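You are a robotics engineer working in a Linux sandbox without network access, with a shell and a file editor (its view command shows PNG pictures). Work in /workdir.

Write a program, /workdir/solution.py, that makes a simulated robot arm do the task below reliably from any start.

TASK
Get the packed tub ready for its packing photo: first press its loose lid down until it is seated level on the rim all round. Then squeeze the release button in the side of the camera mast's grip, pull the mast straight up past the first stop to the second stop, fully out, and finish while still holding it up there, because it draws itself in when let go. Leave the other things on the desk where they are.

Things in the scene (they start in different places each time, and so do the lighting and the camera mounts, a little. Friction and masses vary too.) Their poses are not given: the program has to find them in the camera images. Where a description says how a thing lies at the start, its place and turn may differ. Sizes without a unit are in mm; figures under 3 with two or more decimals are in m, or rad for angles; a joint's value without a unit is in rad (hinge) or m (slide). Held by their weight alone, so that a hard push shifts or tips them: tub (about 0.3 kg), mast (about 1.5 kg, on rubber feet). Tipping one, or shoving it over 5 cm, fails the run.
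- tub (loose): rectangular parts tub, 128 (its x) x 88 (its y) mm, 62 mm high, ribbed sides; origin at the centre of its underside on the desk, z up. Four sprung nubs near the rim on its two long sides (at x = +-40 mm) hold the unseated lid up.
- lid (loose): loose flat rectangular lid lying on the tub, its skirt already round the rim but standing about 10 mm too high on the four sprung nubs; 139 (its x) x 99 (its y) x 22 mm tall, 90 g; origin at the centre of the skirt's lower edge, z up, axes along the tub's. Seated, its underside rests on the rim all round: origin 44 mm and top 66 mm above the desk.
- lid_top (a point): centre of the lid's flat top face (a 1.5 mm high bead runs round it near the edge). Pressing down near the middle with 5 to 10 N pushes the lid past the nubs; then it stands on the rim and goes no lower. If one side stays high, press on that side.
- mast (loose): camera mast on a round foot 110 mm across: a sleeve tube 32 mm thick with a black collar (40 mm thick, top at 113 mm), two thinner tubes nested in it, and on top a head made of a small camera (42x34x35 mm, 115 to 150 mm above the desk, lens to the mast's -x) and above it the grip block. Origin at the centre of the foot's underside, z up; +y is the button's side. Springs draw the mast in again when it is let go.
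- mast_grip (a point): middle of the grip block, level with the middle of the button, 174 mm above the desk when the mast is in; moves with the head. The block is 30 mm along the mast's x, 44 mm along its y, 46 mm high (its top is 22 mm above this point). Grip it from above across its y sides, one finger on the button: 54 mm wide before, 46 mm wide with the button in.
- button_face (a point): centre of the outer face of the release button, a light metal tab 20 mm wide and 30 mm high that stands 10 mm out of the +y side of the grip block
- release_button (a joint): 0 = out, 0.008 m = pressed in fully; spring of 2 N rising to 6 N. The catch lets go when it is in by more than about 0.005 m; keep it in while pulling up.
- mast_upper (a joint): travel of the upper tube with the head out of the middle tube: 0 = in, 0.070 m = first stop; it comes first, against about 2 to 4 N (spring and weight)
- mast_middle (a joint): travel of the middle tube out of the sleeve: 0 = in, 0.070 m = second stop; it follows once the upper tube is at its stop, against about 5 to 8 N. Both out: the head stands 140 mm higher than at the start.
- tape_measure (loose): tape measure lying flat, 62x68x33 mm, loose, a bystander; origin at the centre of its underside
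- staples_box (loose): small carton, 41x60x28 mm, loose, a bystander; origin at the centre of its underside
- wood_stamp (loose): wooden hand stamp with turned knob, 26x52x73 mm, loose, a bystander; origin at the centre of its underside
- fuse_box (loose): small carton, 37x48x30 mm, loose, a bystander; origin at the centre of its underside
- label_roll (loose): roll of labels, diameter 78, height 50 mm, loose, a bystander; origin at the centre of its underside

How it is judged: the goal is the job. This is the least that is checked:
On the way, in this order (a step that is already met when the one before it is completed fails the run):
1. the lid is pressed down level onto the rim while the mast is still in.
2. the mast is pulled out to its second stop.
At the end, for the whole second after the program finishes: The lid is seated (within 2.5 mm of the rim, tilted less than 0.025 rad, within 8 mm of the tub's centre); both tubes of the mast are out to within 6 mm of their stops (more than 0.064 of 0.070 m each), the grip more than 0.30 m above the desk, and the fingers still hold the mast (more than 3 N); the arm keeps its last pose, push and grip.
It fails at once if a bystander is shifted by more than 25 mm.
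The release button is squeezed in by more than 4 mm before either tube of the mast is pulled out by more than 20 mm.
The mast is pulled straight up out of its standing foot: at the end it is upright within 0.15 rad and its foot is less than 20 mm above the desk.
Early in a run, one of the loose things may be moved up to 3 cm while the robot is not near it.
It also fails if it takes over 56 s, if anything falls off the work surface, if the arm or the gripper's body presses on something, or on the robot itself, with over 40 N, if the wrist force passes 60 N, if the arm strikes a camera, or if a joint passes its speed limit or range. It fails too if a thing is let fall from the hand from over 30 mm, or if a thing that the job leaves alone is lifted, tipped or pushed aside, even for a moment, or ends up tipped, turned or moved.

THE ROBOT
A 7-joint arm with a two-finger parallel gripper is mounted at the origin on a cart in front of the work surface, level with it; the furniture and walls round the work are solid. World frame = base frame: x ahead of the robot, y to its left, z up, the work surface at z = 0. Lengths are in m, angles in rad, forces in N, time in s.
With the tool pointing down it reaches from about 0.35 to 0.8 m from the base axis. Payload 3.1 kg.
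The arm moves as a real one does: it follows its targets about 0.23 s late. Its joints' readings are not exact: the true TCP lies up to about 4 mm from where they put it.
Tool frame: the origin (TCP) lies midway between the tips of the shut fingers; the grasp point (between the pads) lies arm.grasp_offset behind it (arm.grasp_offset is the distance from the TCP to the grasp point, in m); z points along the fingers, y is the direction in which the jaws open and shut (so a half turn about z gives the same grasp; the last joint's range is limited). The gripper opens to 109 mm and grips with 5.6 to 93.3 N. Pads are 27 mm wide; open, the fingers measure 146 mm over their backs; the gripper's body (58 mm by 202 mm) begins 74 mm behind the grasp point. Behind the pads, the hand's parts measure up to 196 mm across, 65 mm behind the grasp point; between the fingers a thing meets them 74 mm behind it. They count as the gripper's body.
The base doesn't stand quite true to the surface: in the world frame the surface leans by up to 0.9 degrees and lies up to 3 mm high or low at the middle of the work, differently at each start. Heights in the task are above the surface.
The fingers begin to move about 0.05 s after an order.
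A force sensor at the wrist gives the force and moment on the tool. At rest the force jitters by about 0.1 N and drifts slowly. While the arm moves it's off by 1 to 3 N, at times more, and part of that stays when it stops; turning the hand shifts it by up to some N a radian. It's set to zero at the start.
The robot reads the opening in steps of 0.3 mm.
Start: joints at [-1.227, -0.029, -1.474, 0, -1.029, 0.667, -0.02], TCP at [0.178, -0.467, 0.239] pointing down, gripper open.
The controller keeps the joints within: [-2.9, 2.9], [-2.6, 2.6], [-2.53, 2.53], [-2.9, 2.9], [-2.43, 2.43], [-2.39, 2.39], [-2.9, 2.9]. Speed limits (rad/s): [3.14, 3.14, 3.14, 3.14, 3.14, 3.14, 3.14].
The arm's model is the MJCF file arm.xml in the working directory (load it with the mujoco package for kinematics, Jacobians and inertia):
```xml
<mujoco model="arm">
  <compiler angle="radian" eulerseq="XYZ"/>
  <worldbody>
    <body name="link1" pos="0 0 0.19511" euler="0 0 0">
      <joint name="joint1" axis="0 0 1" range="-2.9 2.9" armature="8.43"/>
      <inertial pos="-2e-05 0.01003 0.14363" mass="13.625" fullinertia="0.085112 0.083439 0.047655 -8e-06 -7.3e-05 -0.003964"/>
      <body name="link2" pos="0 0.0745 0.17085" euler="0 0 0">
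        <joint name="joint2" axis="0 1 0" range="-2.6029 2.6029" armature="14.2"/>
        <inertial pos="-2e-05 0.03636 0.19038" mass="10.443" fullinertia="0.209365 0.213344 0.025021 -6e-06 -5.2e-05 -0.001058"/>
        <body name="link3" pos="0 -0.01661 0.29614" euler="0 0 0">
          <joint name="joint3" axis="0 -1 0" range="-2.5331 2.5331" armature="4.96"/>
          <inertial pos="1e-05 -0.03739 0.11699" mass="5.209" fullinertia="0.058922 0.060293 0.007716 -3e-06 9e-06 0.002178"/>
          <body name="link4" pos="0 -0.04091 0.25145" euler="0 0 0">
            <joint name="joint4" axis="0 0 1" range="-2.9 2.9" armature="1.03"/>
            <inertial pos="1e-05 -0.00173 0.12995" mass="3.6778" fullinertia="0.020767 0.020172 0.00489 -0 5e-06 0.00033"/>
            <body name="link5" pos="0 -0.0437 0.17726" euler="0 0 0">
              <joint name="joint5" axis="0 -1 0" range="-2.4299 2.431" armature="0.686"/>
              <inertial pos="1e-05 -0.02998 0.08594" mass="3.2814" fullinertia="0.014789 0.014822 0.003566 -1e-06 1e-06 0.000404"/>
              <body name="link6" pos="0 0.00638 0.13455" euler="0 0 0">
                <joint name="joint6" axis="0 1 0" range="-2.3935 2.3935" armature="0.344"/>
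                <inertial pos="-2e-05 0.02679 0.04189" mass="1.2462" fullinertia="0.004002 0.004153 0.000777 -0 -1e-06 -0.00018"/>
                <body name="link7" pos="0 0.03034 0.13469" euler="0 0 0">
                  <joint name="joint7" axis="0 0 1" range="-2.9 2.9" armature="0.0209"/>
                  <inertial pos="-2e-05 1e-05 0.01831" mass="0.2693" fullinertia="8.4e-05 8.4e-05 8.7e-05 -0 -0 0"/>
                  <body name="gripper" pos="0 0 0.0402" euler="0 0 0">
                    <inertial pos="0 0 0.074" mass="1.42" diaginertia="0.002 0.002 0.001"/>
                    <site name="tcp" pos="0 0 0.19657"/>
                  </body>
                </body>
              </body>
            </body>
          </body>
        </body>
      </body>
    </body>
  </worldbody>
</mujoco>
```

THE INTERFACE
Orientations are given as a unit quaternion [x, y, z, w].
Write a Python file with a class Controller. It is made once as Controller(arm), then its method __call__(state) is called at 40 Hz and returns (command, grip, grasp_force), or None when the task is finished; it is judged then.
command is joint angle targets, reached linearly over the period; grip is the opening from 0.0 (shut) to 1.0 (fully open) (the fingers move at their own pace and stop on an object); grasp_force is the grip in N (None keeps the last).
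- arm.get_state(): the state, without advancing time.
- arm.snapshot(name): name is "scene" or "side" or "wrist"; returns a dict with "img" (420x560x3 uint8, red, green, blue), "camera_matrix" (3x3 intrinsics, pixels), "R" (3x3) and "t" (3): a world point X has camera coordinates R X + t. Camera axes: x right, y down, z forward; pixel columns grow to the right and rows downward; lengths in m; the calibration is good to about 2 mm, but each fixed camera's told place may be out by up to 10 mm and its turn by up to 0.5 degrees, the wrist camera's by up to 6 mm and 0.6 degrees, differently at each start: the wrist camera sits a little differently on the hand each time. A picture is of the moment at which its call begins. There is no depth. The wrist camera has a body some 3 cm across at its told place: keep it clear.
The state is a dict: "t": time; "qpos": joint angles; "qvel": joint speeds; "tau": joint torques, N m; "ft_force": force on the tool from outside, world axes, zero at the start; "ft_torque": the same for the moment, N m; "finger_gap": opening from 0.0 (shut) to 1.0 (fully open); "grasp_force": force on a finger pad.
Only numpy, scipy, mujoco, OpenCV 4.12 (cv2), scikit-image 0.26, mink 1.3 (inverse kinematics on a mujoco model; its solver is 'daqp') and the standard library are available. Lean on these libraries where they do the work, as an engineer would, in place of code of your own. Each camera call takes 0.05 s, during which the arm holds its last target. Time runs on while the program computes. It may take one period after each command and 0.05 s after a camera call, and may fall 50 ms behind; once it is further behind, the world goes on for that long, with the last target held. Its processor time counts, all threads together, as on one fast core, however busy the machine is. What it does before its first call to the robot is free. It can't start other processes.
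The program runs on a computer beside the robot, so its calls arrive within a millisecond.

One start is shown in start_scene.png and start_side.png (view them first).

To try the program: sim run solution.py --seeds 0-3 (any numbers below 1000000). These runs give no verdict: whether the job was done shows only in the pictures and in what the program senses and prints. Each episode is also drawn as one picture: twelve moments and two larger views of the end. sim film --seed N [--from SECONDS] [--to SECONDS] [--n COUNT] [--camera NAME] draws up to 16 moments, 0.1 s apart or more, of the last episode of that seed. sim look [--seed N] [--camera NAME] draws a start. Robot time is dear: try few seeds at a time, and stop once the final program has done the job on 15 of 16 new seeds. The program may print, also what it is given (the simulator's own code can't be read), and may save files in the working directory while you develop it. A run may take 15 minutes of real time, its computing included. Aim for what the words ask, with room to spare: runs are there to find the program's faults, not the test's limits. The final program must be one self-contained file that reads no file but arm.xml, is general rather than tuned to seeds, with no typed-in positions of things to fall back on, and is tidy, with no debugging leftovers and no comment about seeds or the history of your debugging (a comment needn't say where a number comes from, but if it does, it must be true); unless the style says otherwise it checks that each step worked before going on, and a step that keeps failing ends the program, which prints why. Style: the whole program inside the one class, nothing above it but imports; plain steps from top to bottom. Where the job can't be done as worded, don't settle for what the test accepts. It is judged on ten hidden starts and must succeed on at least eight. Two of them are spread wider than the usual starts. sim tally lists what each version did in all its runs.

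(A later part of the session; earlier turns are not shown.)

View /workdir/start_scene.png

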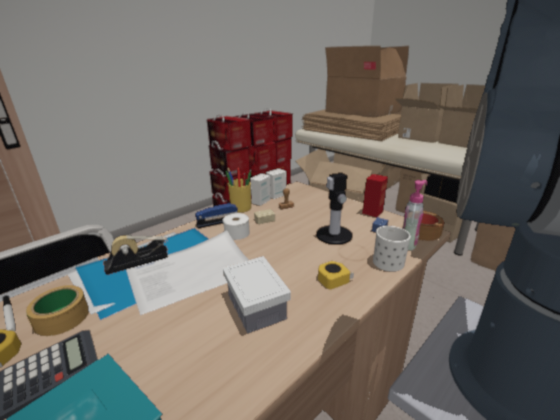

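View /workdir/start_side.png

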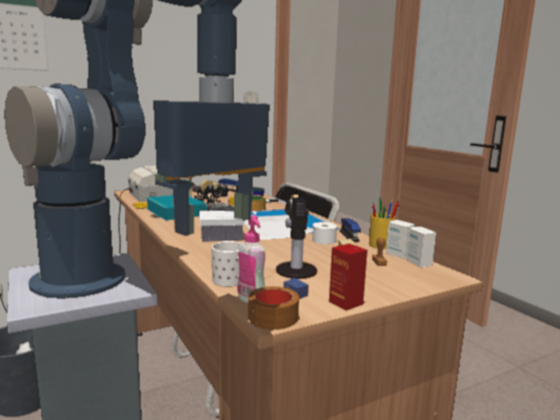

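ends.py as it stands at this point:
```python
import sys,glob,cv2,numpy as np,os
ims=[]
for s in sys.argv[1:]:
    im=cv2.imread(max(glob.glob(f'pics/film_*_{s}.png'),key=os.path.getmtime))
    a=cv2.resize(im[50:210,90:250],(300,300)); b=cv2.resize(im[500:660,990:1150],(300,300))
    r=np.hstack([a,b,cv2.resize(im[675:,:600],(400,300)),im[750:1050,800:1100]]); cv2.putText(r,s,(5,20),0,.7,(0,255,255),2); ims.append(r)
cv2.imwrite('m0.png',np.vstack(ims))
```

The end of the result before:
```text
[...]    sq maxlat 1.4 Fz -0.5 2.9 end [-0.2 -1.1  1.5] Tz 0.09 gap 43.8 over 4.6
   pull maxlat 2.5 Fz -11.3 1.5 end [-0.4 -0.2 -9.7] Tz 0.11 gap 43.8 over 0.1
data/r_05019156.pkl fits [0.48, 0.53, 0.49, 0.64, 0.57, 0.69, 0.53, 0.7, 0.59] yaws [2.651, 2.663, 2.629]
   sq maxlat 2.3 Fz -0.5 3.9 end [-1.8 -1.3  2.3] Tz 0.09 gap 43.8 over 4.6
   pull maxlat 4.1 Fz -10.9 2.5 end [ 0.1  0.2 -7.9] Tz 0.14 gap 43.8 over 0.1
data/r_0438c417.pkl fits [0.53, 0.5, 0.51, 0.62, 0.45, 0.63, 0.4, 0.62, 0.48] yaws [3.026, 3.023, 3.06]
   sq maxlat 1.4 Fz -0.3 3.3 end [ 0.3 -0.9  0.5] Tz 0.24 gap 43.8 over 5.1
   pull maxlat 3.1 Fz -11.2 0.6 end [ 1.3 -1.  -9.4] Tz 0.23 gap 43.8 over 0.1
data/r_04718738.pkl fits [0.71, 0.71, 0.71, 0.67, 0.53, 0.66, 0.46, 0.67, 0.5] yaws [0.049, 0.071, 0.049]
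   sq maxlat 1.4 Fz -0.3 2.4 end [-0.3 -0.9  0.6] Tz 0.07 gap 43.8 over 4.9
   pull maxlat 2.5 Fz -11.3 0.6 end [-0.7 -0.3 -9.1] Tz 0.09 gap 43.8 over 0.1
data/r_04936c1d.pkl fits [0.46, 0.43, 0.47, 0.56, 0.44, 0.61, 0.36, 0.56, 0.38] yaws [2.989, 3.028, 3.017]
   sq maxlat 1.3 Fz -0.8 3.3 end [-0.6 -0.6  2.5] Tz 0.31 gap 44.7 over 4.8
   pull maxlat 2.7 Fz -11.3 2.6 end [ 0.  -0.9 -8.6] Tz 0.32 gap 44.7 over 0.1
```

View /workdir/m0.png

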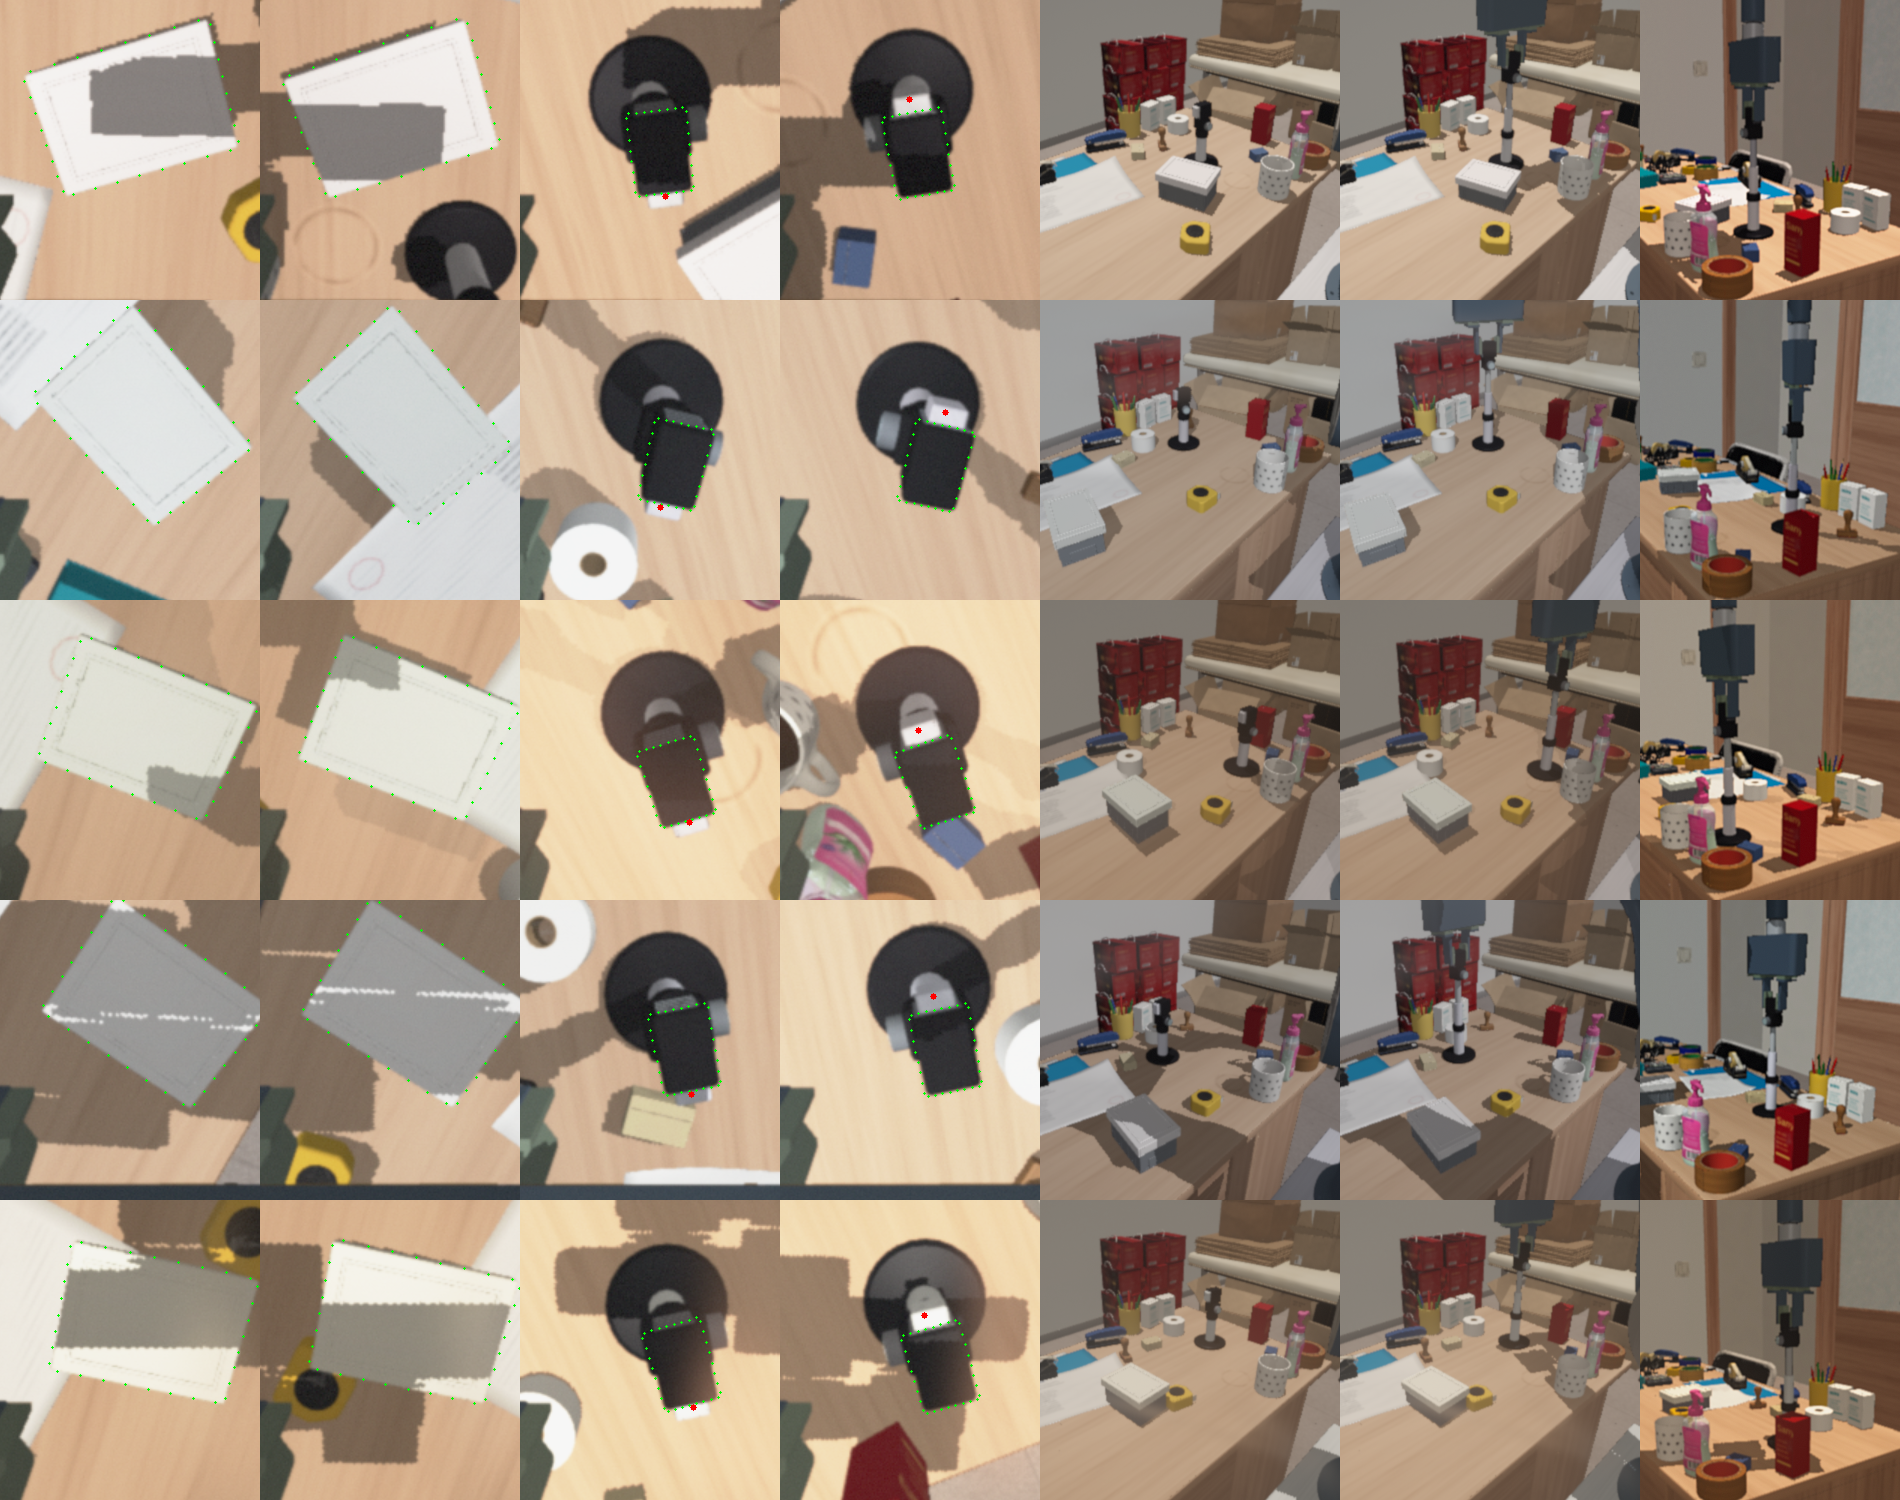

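```bash
cd /workdir; sed -n 1,150p solution.py; awk 'length>120' solution.py; sim run solution.py --seeds 5000-5005 | grep -v -E "drawn|printed"; python ends.py 5000 5001 5002 5003 5004 5005
```

View /workdir/m0.png

```text
import cv2
import mink
import mujoco
import numpy as np
from scipy.ndimage import maximum_filter


class Controller:
    """Seats the tub's lid, then squeezes the mast's button and holds the mast fully out.

    The steps are generators: each `yield` lets one control period pass.
    A pose on the desk is (x, y, yaw). The tool always points straight down.
    """

    PERIOD = 0.025
    FULL_GAP = 0.109
    GRIP_FORCE = 40.0
    REACH = 0.8
    TRAVEL_HEIGHT = 0.26                    # the fingertips clear everything on the desk

    LID_HALF = (0.0695, 0.0495)
    LID_TOP_LOOSE = 0.076
    LID_TOP_SEATED = 0.066
    TUB_HALF = (0.064, 0.044)
    LID_CORNERS = ((0.036, 0.017), (0.036, -0.017), (-0.036, -0.017), (-0.036, 0.017))

    FOOT_RADIUS = 0.055
    BLOCK_HALF = (0.015, 0.022)
    BLOCK_TOP = 0.196
    BUTTON_TOP = 0.189
    GRIP_HEIGHT = 0.174
    WIDTH_BUTTON_OUT = 0.054
    WIDTH_BUTTON_IN = 0.046
    MAST_STROKE = 0.140

    class Failed(Exception):
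        """A step did not work; the message says why."""

    def __init__(self, arm):
        self.arm = arm
        model = mujoco.MjModel.from_xml_path("arm.xml")
        self.measured = mink.Configuration(model)
        self.target = mink.Configuration(model)
        self.tool_task = mink.FrameTask("tcp", "site", position_cost=1.0, orientation_cost=0.5)
        self.posture_task = mink.PostureTask(model, cost=1e-3 * np.array([0, 1, 1, 30, 1, 1, 0]))
        self.limits = [mink.ConfigurationLimit(model)]
        self.gap = self.FULL_GAP
        self.steps = self.job()

    def __call__(self, state):
        self.state = state
        try:
            next(self.steps)
        except StopIteration:
            return None
        except self.Failed as why:
            print(f"Stopped at {state['t']:.1f} s: {why}")
            return None
        return self.target.q.copy(), self.gap / self.FULL_GAP, self.GRIP_FORCE

    # ------------------------------------------------------------------ the job

    def job(self):
        self.start_from_here()

        # 1. Find both things roughly in the fixed cameras.
        scene, side = self.arm.snapshot("scene"), self.arm.snapshot("side")
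        lid = self.spot_lid(scene)
        mast = self.spot_mast(scene, side, lid)

        # 2. Measure the lid from above and seat it.
        yield from self.move([*self.point[:2], self.TRAVEL_HEIGHT + 0.03])
        lid, _ = yield from self.measure("lid", self.fit_lid, lid)
        desk_height = yield from self.seat_lid(lid, mast)

        # 3. Measure the mast from above and see which side its button is on.
        mast, sightings = yield from self.measure("mast", self.fit_mast, mast)
        mast = self.face_button(mast, sightings)

        # 4. Squeeze the button, pull the mast out and keep holding it.
        yield from self.straddle_grip(mast, desk_height)
        idle = yield from self.squeeze_button(mast)
        yield from self.pull_mast(idle)

    def measure(self, name, fit, pose):
        """Look down on a thing, turning the hand half round between pictures.

        The mean of two opposite views is free of the wrist camera's mounting error.
        Two views from the same side must agree, or the thing was moved or misread.
        """
        sightings = []
        for side in (1, -1, 1, -1, 1):
            yaw = self.home_yaw(pose) + side * np.pi / 2
            yield from self.move([*pose[:2], self.TRAVEL_HEIGHT], yaw)
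            yield from self.wait(0.45)
            view = self.arm.snapshot("wrist")
            pose, clear = fit(view, pose)
            sightings = sightings + [(view, pose)] if clear else []
            if len(sightings) >= 3:
                first, opposite, last = (seen for _, seen in sightings[-3:])
                turn = self.wrap_half(opposite[2] - last[2])
                if np.linalg.norm(first[:2] - last[:2]) < 0.004 and abs(turn) < 0.1:
                    return np.append((opposite + last)[:2] / 2, last[2] + turn / 2), sightings[-2:]
        raise self.Failed(f"the wrist camera found no steady pose for the {name}")

    def seat_lid(self, lid, mast):
        """Press the middle, then each corner until it no longer gives. Returns the desk's height."""
        to_mast = np.arctan2(mast[1] - lid[1], mast[0] - lid[0])
        self.gap = 0.0
        # The hand's long side lies across the line to the mast, which reaches up to the hand's body.
        yield from self.move([*lid[:2], self.TRAVEL_HEIGHT - 0.02], self.jaw_yaw(to_mast, lid))
        yield from self.move([*lid[:2], self.LID_TOP_LOOSE + 0.017])
        loose, seated = yield from self.press(self.LID_TOP_SEATED - 0.015)

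        heights = []
        for corner in self.LID_CORNERS:
            yield from self.move([*self.place(lid, [(*corner, 0.0)])[0, 0, :2], self.point[2]])
            for _ in range(3):
                touched, bottom = yield from self.press(seated - 0.008)
                if touched - bottom < 0.0015:
                    break
            else:
                raise self.Failed("a corner of the lid keeps springing back up")
            heights.append(bottom)

        drop, spread = loose - np.mean(heights), np.ptp(heights)
        if drop < 0.006 or spread > 0.003:
            raise self.Failed(f"the lid is not seated: it went down {drop * 1e3:.1f} mm "
                              f"and its corners differ by {spread * 1e3:.1f} mm")
        print(f"Lid seated: down {drop * 1e3:.1f} mm, corners within {spread * 1e3:.1f} mm.")
        self.gap = self.FULL_GAP
        yield from self.move([*lid[:2], self.TRAVEL_HEIGHT])
        return np.mean(heights) - self.LID_TOP_SEATED

    def press(self, lowest):
        """Go down until something holds firm and lift off again.

        Returns the heights of the first touch and of the firm stop.
        """
        idle = yield from self.resting_force()
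        touched = None
        while (push := self.state["ft_force"][2] - idle[2]) < 13.0:
            if touched is None and push > 2.5:
                touched = self.tcp()[2]
            if self.point[2] < lowest:
                raise self.Failed("the fingers did not meet the lid where it was seen")
            yield from self.creep([0.0, 0.0, -0.008])
        bottom = self.tcp()[2]
        touched = bottom if touched is None else touched
        yield from self.move([*self.point[:2], bottom + 0.005])
seed 5000: ran (47.88 s, 1.7 s of it while the program computed)
  peaks (forces smoothed over 0.04 s; joint_speed as a share of its limit): {'wrist_N': 19.89, 'joint_speed': 0.74}
    Lid seated: down 9.3 mm, corners within 0.1 mm.
    Mast out by 140.2 mm, held at its second stop with 10.1 N.
seed 5001: ran (49.99 s, 1.74 s of it while the program computed)
  peaks (forces smoothed over 0.04 s; joint_speed as a share of its limit): {'wrist_N': 20.05, 'joint_speed': 0.74}
    Lid seated: down 9.2 mm, corners within 0.6 mm.
    Mast out by 140.4 mm, held at its second stop with 9.7 N.
seed 5002: ran (49.48 s, 1.51 s of it while the program computed)
  peaks (forces smoothed over 0.04 s; joint_speed as a share of its limit): {'wrist_N': 20.02, 'joint_speed': 0.74}
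    Lid seated: down 9.2 mm, corners within 0.6 mm.
    Mast out by 140.4 mm, held at its second stop with 9.1 N.
seed 5003: ran (47.33 s, 1.58 s of it while the program computed)
  peaks (forces smoothed over 0.04 s; joint_speed as a share of its limit): {'wrist_N': 21.12, 'joint_speed': 0.74}
    Lid seated: down 9.4 mm, corners within 0.7 mm.
    Mast out by 140.4 mm, held at its second stop with 9.7 N.
seed 5004: ran (47.53 s, 1.61 s of it while the program computed)
  peaks (forces smoothed over 0.04 s; joint_speed as a share of its limit): {'wrist_N': 20.02, 'joint_speed': 0.74}
    Lid seated: down 9.4 mm, corners within 0.4 mm.
    Mast out by 140.4 mm, held at its second stop with 10.3 N.
seed 5005: ran (47.79 s, 1.57 s of it while the program computed)
  peaks (forces smoothed over 0.04 s; joint_speed as a share of its limit): {'wrist_N': 19.37, 'joint_speed': 0.74}
    Lid seated: down 9.3 mm, corners within 0.9 mm.
    Mast out by 140.2 mm, held at its second stop with 8.4 N.
6 run
```

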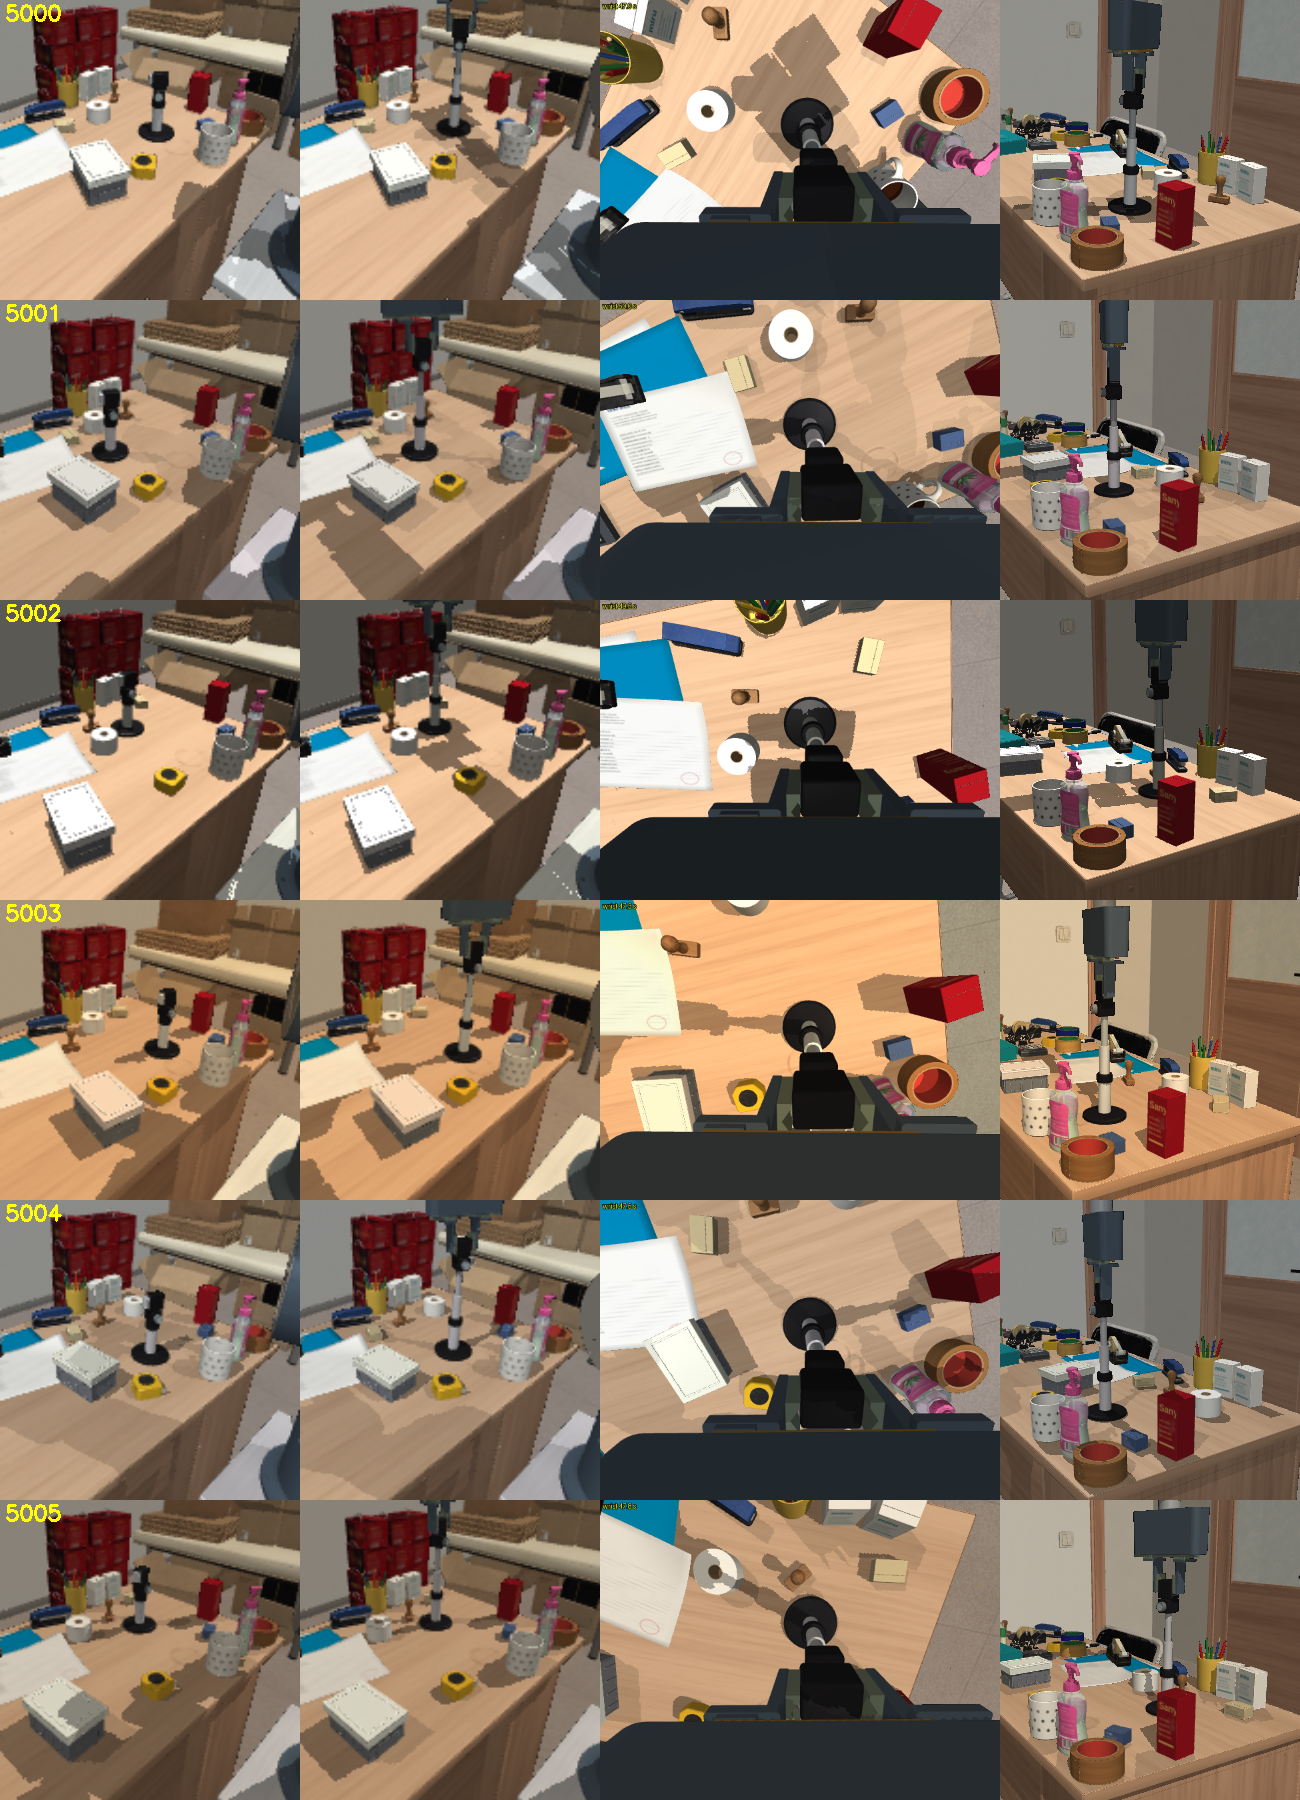

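```bash
cd /workdir; python - <<'E'
import cv2,glob,numpy as np
im=cv2.imread(glob.glob('pics/film_*_5001.png')[0])
t=[]
for r in range(3):
  for c in range(4):
    a=cv2.resize(im[225*r+85:225*r+175,300*c+110:300*c+200],(270,270),interpolation=cv2.INTER_CUBIC); a[:14,:75]=im[225*r:225*r+14,300*c:300*c+75]; cv2.line(a,(116,150),(116,200),(0,255,0),1); t.append(a)
cv2.imwrite('m1.png',np.vstack([np.hstack(t[:6]),np.hstack(t[6:])]))
E
sim run solution.py --seeds 5006-5010 | grep -v -E "drawn|printed"; python ends.py 5006 5007 5008 5009 5010
```

View /workdir/m1.png

View /workdir/m0.png

```text
seed 5006: ran (47.44 s, 1.62 s of it while the program computed)
  peaks (forces smoothed over 0.04 s; joint_speed as a share of its limit): {'wrist_N': 20.76, 'joint_speed': 0.74}
    Lid seated: down 9.3 mm, corners within 0.8 mm.
    Mast out by 140.5 mm, held at its second stop with 10.2 N.
seed 5007: ran (46.71 s, 1.66 s of it while the program computed)
  peaks (forces smoothed over 0.04 s; joint_speed as a share of its limit): {'wrist_N': 20.26, 'joint_speed': 0.74}
    Lid seated: down 9.3 mm, corners within 0.7 mm.
    Mast out by 140.4 mm, held at its second stop with 9.8 N.
seed 5008: ran (50.15 s, 1.68 s of it while the program computed)
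  peaks (forces smoothed over 0.04 s; joint_speed as a share of its limit): {'wrist_N': 21.63, 'joint_speed': 0.74}
    Lid seated: down 9.3 mm, corners within 0.7 mm.
    Mast out by 140.5 mm, held at its second stop with 9.4 N.
seed 5009: ran (50.78 s, 1.53 s of it while the program computed)
  peaks (forces smoothed over 0.04 s; joint_speed as a share of its limit): {'wrist_N': 21.4, 'joint_speed': 0.74}
    Lid seated: down 9.3 mm, corners within 0.6 mm.
    Mast out by 140.0 mm, held at its second stop with 8.9 N.
seed 5010: ran (48.15 s, 1.55 s of it while the program computed)
  peaks (forces smoothed over 0.04 s; joint_speed as a share of its limit): {'wrist_N': 21.34, 'joint_speed': 0.74}
    Lid seated: down 9.4 mm, corners within 1.2 mm.
    Mast out by 140.2 mm, held at its second stop with 9.1 N.
5 run
```

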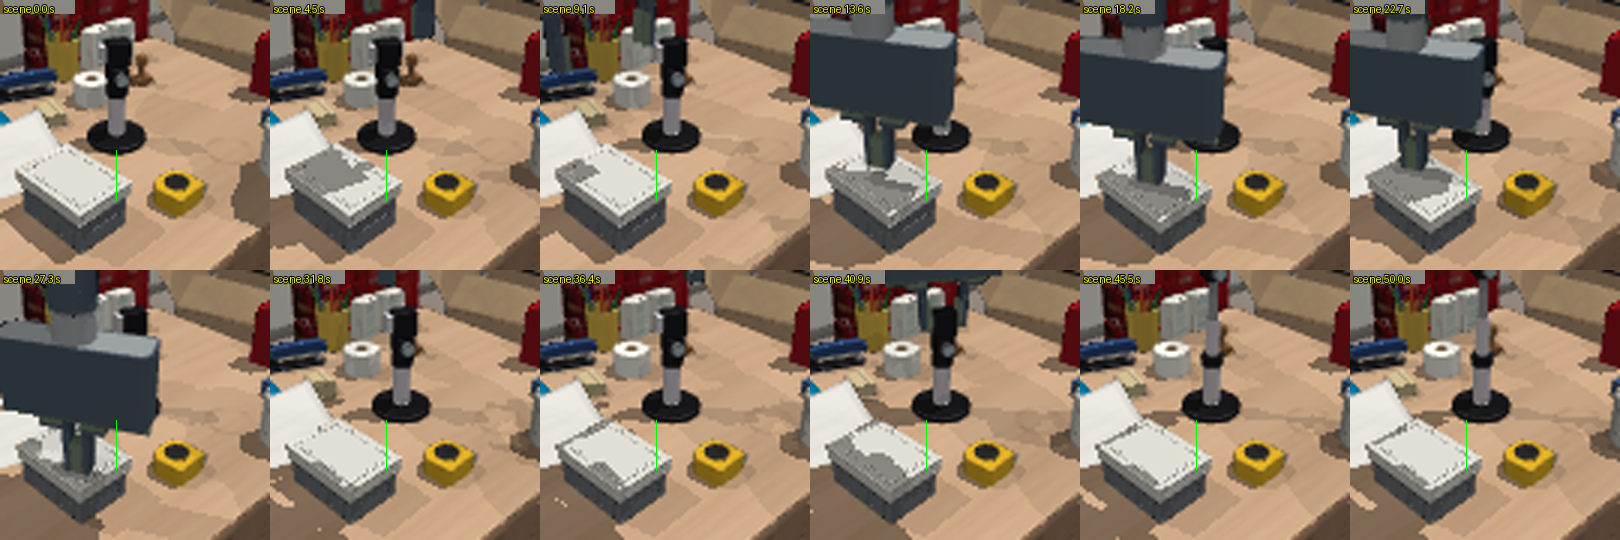

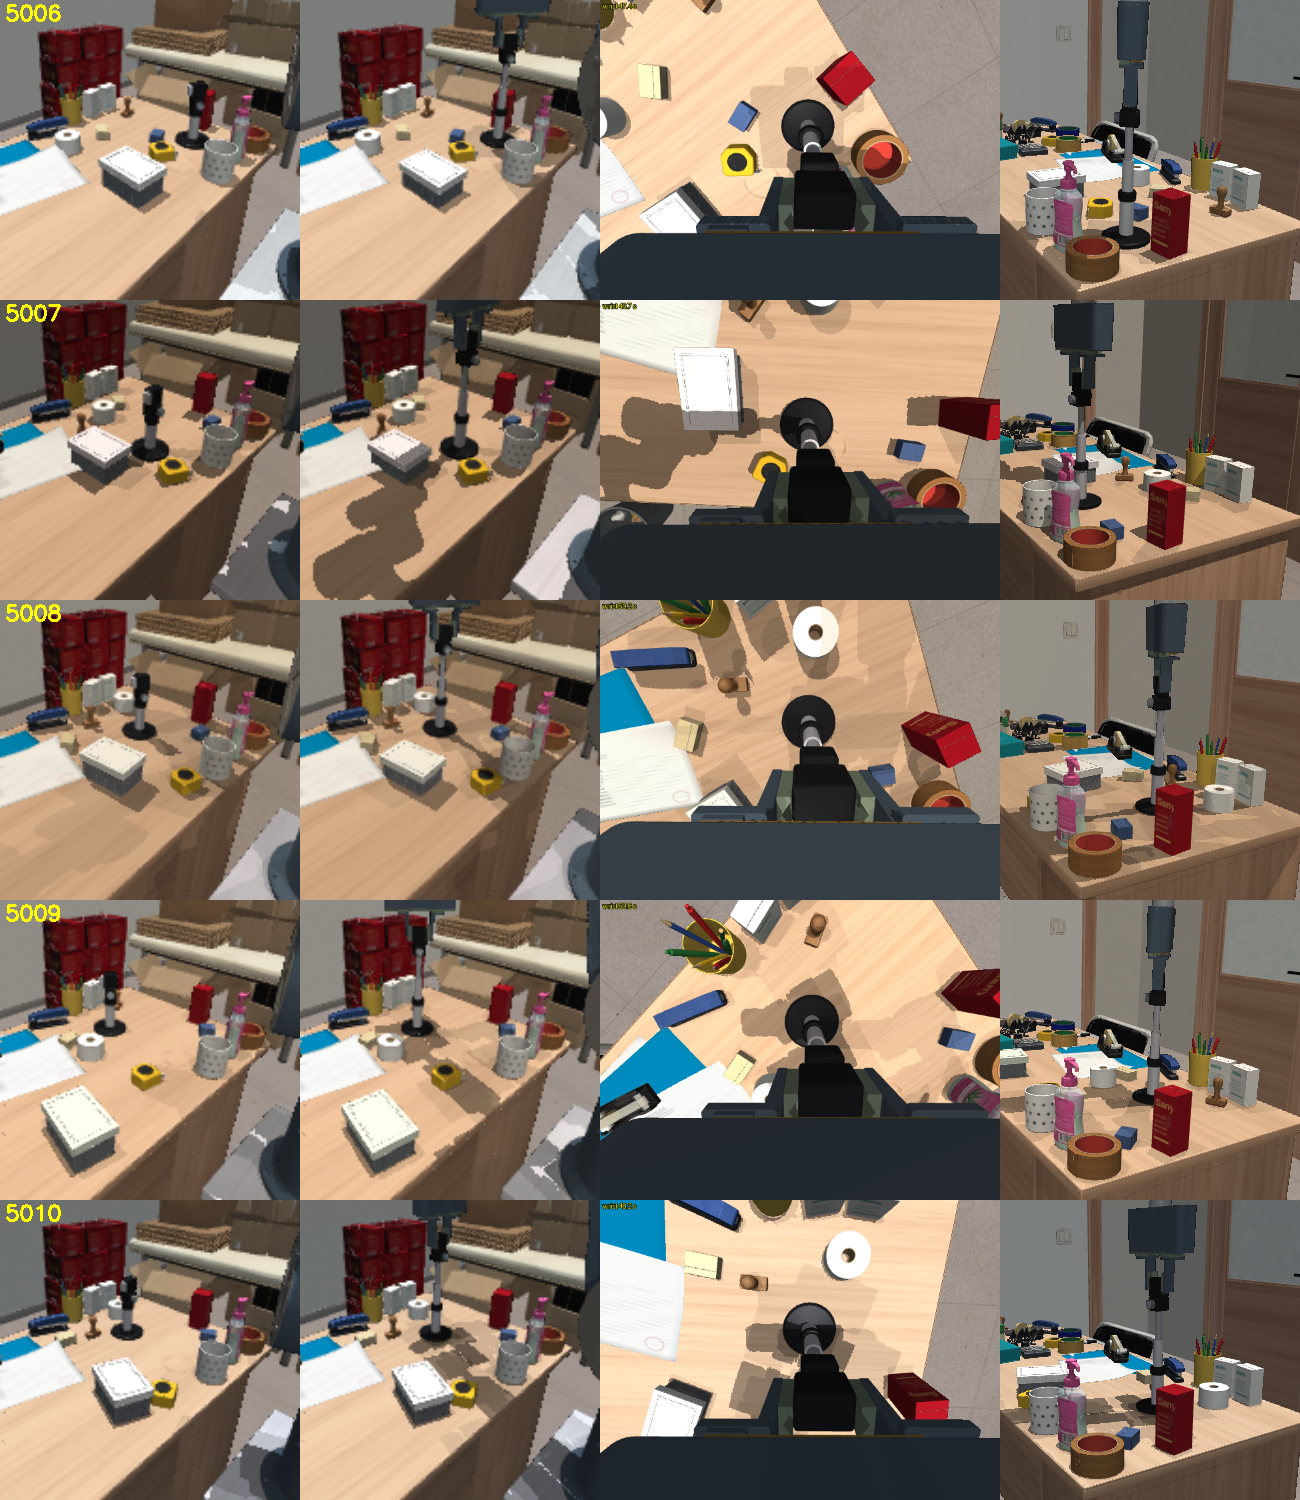

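```bash
cd /workdir; for s in 5001 5007; do sim film --seed $s --from 3 --to 10.5 --n 16 --camera side; done | tee f.txt; python - <<'E'
import cv2,numpy as np,re
ims=[cv2.imread(f) for f in re.findall(r'/workdir\S+png',open('/workdir/f.txt').read())]
print([i.shape for i in ims]); cv2.imwrite('/workdir/m1.png',np.vstack(ims))
E
```

View /workdir/m1.png

```text
picture: /workdir/pics/part_0_5001.png
picture: /workdir/pics/part_1_5007.png
[(900, 1200, 3), (900, 1200, 3)]
```

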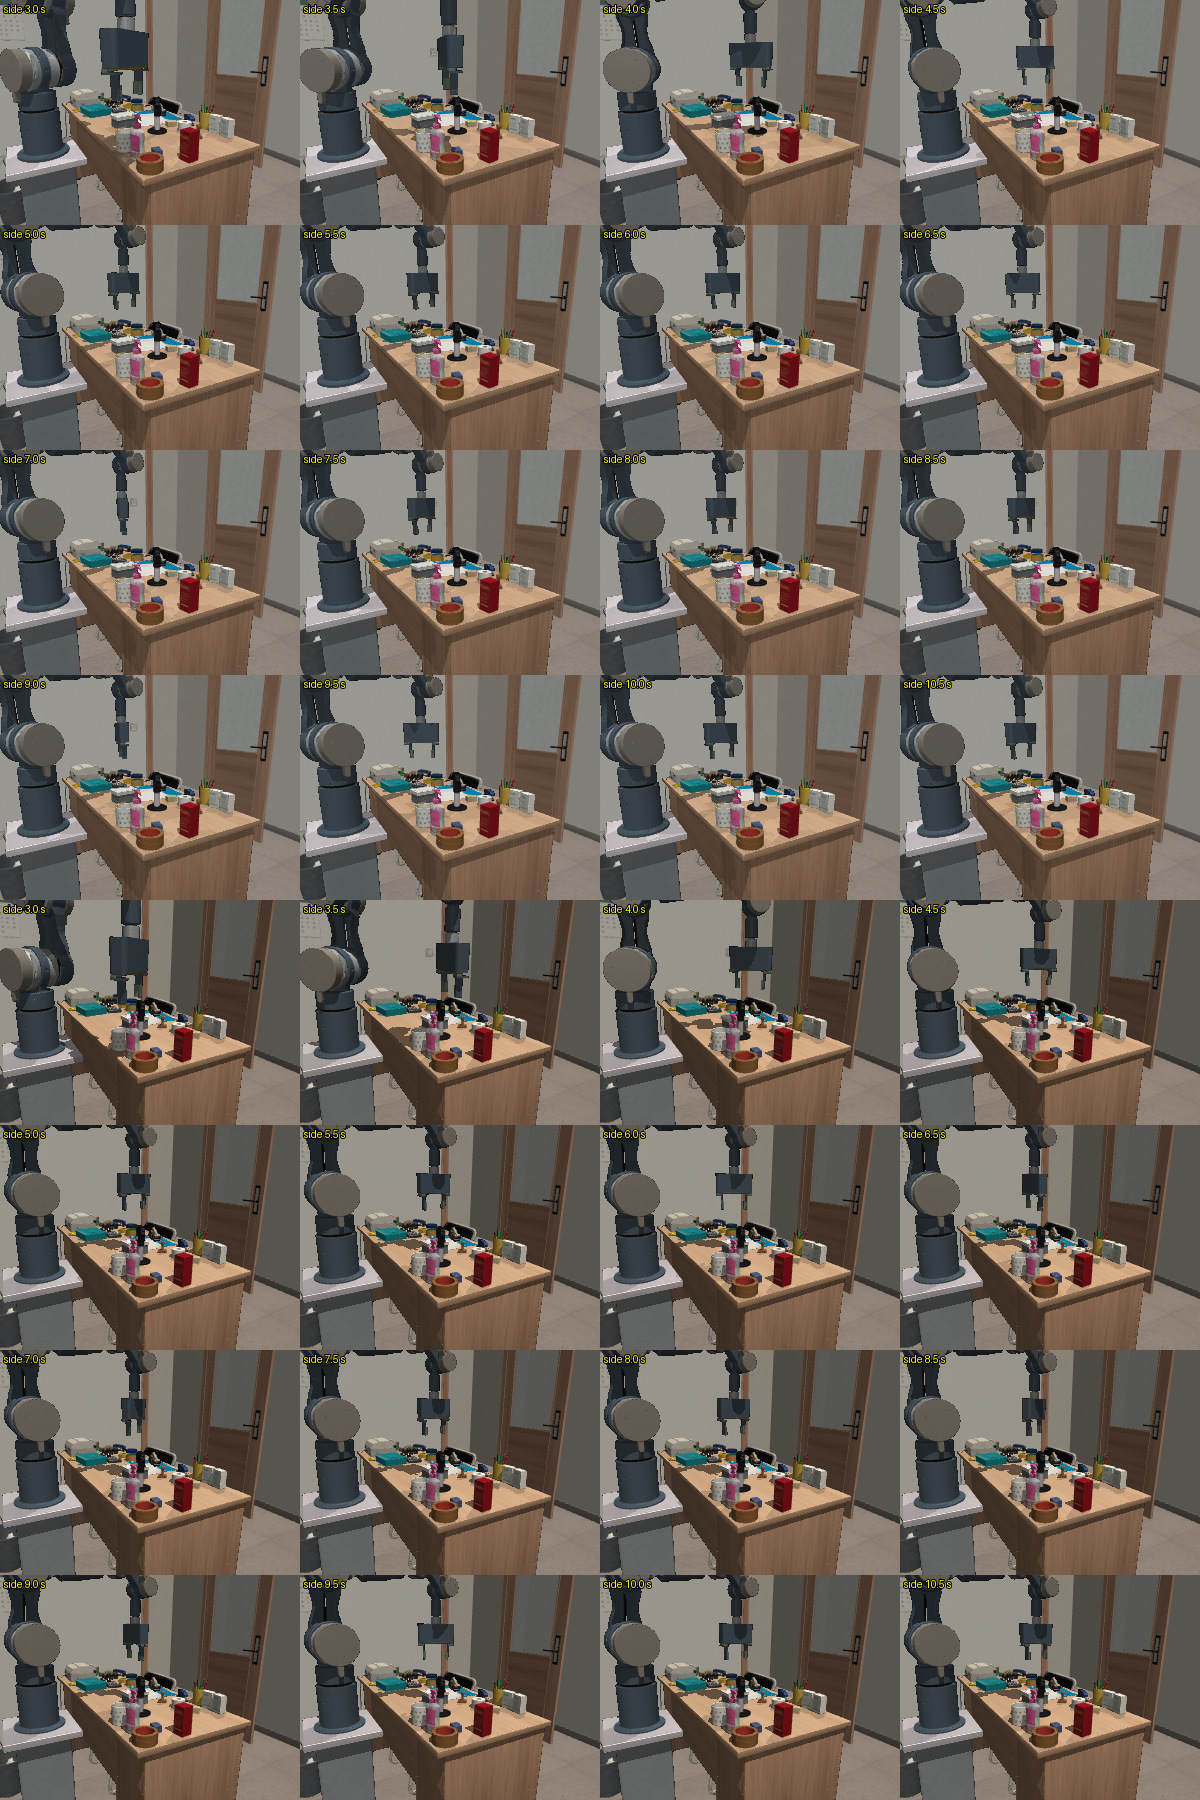

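```bash
cd /workdir; sim run solution.py --seeds 5011-5015 | grep -v -E "drawn|printed"; python ends.py 5011 5012 5013 5014 5015; sim tally
```

View /workdir/m0.png

```text
seed 5011: ran (48.03 s, 1.68 s of it while the program computed)
  peaks (forces smoothed over 0.04 s; joint_speed as a share of its limit): {'wrist_N': 20.3, 'joint_speed': 0.74}
    Lid seated: down 9.2 mm, corners within 0.3 mm.
    Mast out by 140.4 mm, held at its second stop with 9.4 N.
seed 5012: ran (49.9 s, 1.7 s of it while the program computed)
  peaks (forces smoothed over 0.04 s; joint_speed as a share of its limit): {'wrist_N': 20.46, 'joint_speed': 0.74}
    Lid seated: down 9.4 mm, corners within 0.6 mm.
    Mast out by 140.4 mm, held at its second stop with 8.7 N.
seed 5013: ran (48.91 s, 1.66 s of it while the program computed)
  peaks (forces smoothed over 0.04 s; joint_speed as a share of its limit): {'wrist_N': 21.21, 'joint_speed': 0.74}
    Lid seated: down 9.3 mm, corners within 0.9 mm.
    Mast out by 140.5 mm, held at its second stop with 10.5 N.
seed 5014: ran (49.28 s, 1.76 s of it while the program computed)
  peaks (forces smoothed over 0.04 s; joint_speed as a share of its limit): {'wrist_N': 22.0, 'joint_speed': 0.74}
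    Lid seated: down 9.4 mm, corners within 1.2 mm.
    Mast out by 140.4 mm, held at its second stop with 8.9 N.
seed 5015: ran (47.43 s, 1.52 s of it while the program computed)
  peaks (forces smoothed over 0.04 s; joint_speed as a share of its limit): {'wrist_N': 21.03, 'joint_speed': 0.74}
    Lid seated: down 9.3 mm, corners within 0.5 mm.
    Mast out by 140.5 mm, held at its second stop with 10.4 N.
5 run
version 1, probe0.py: 1 runs, on seeds 0; peak wrist force 0 N, highest fall 0 mm, largest shift of a thing to be left alone 0 mm
version 2, probe0.py: 26 runs, on seeds 0-11,203,205,211,215,220,233-234,241,253,258,263,267,272,278; peak wrist force 1 N, highest fall 0 mm, largest shift of a thing to be left alone 0 mm
version 3, probe1.py: 2 runs, on seeds 5-6; peak wrist force 23 N, highest fall 0 mm, largest shift of a thing to be left alone 0 mm
version 4, dev.py: 1 runs, on seeds 5; peak wrist force 20 N, highest fall 0 mm, largest shift of a thing to be left alone 0 mm
version 5, dev.py: 4 runs, on seeds 6-9; peak wrist force 22 N, highest fall 0 mm, largest shift of a thing to be left alone 0 mm
version 6, solution.py: 6 runs, on seeds 104-109; peak wrist force 22 N, highest fall 0 mm, largest shift of a thing to be left alone 0 mm
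version 7, dev.py: 5 runs, on seeds 220,234,241,258,263; peak wrist force 21 N, highest fall 0 mm, largest shift of a thing to be left alone 0 mm
version 8, solution.py as it stands: 16 runs, on seeds 5000-5015; peak wrist force 22 N, highest fall 0 mm, largest shift of a thing to be left alone 0 mm
```

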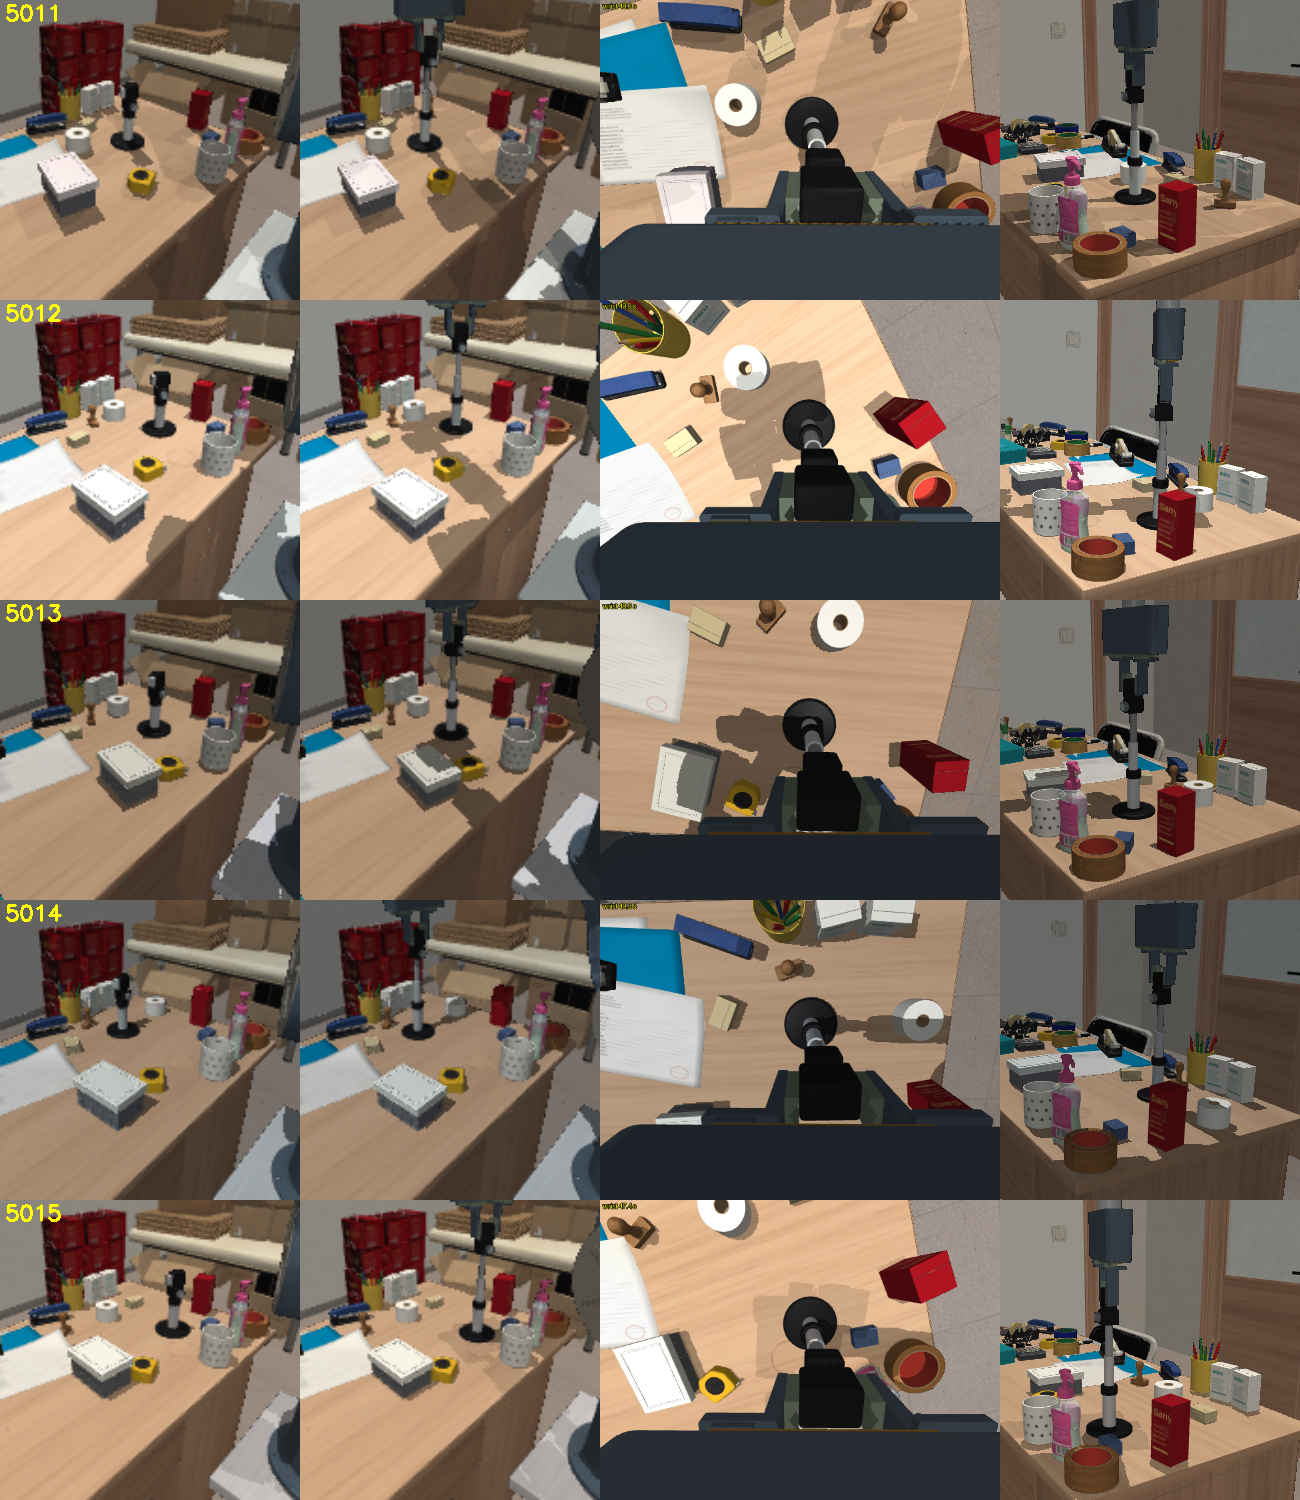

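```bash
cd /workdir; python - <<'E'
import cv2,glob,numpy as np
rows=[]
for s in range(5000,5016):
    im=cv2.imread(glob.glob(f'pics/film_*_{s}.png')[0])
    fr=lambda k:im[225*(k//4)+95:225*(k//4)+160,300*(k%4)+130:300*(k%4)+215]
    g=lambda k:cv2.resize(fr(k)[...,2],None,fx=2.7,fy=2.7,interpolation=cv2.INTER_CUBIC)
    ov=lambda a,b:np.dstack([g(a),g(a),g(b)])
    r=np.hstack([ov(0,2),ov(2,11)]); cv2.putText(r,str(s),(2,14),0,.5,(0,255,255),1); rows.append(r)
cv2.imwrite('m1.png',np.vstack([np.hstack(rows[4*i:4*i+4]) for i in range(4)]))
E
```

View /workdir/m1.png

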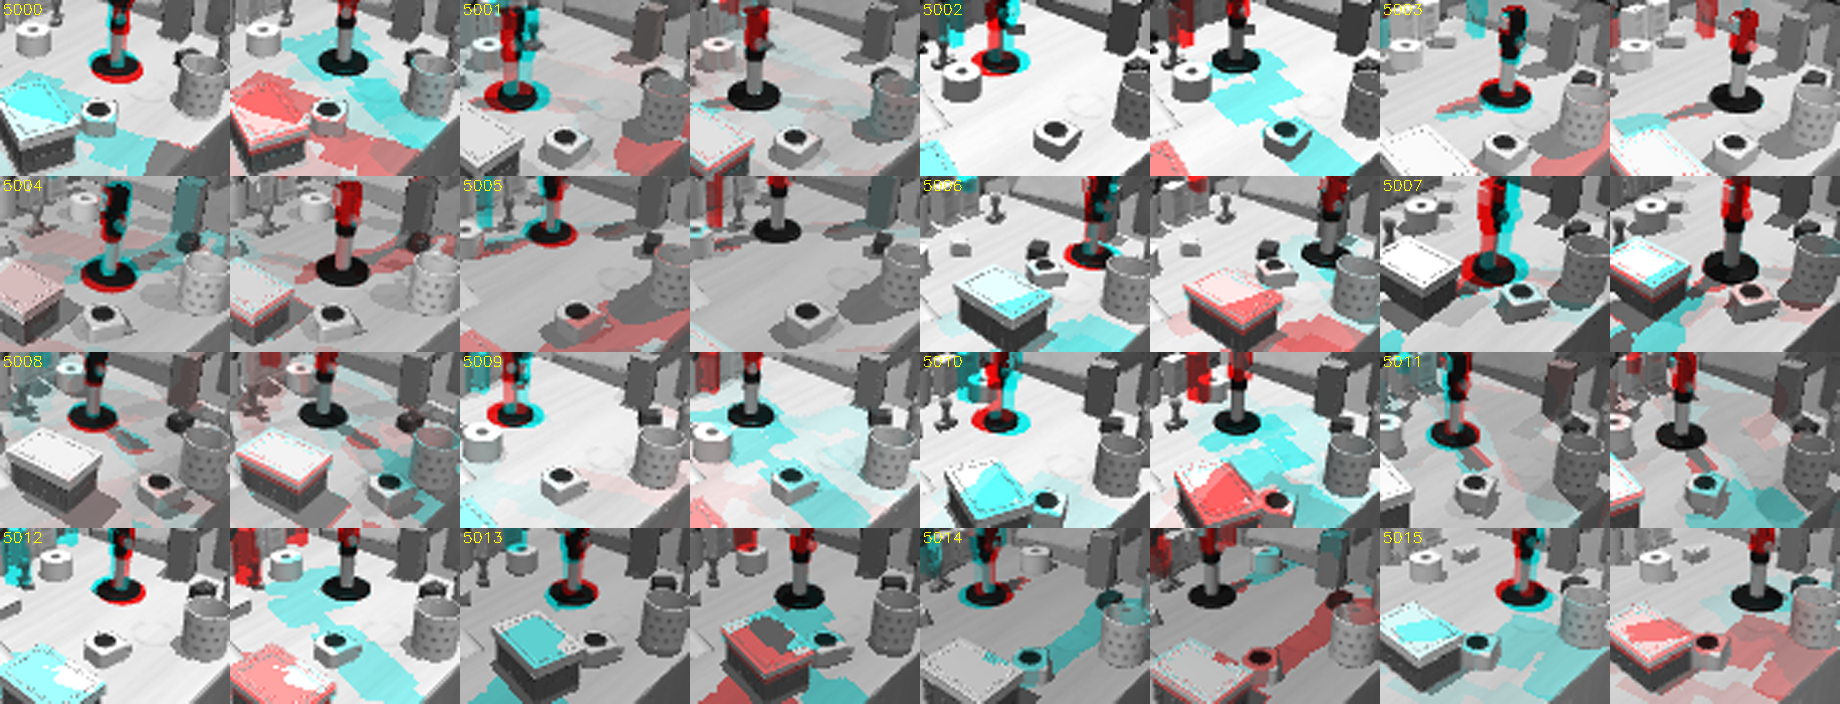

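```bash
cd /workdir; rm -rf data __pycache__ probe?.py dev.py tail.txt c2.py coarse.py fine.py hc.py k.py v.py st.py rep.py ends.py m?.png f.txt hard.txt looks.txt; ls; sim tally solution.py | tail -1
```

```text
arm.xml
pics
solution.py
start_scene.png
start_side.png
version 8, solution.py as it stands: 16 runs, on seeds 5000-5015; peak wrist force 22 N, highest fall 0 mm, largest shift of a thing to be left alone 0 mm
```

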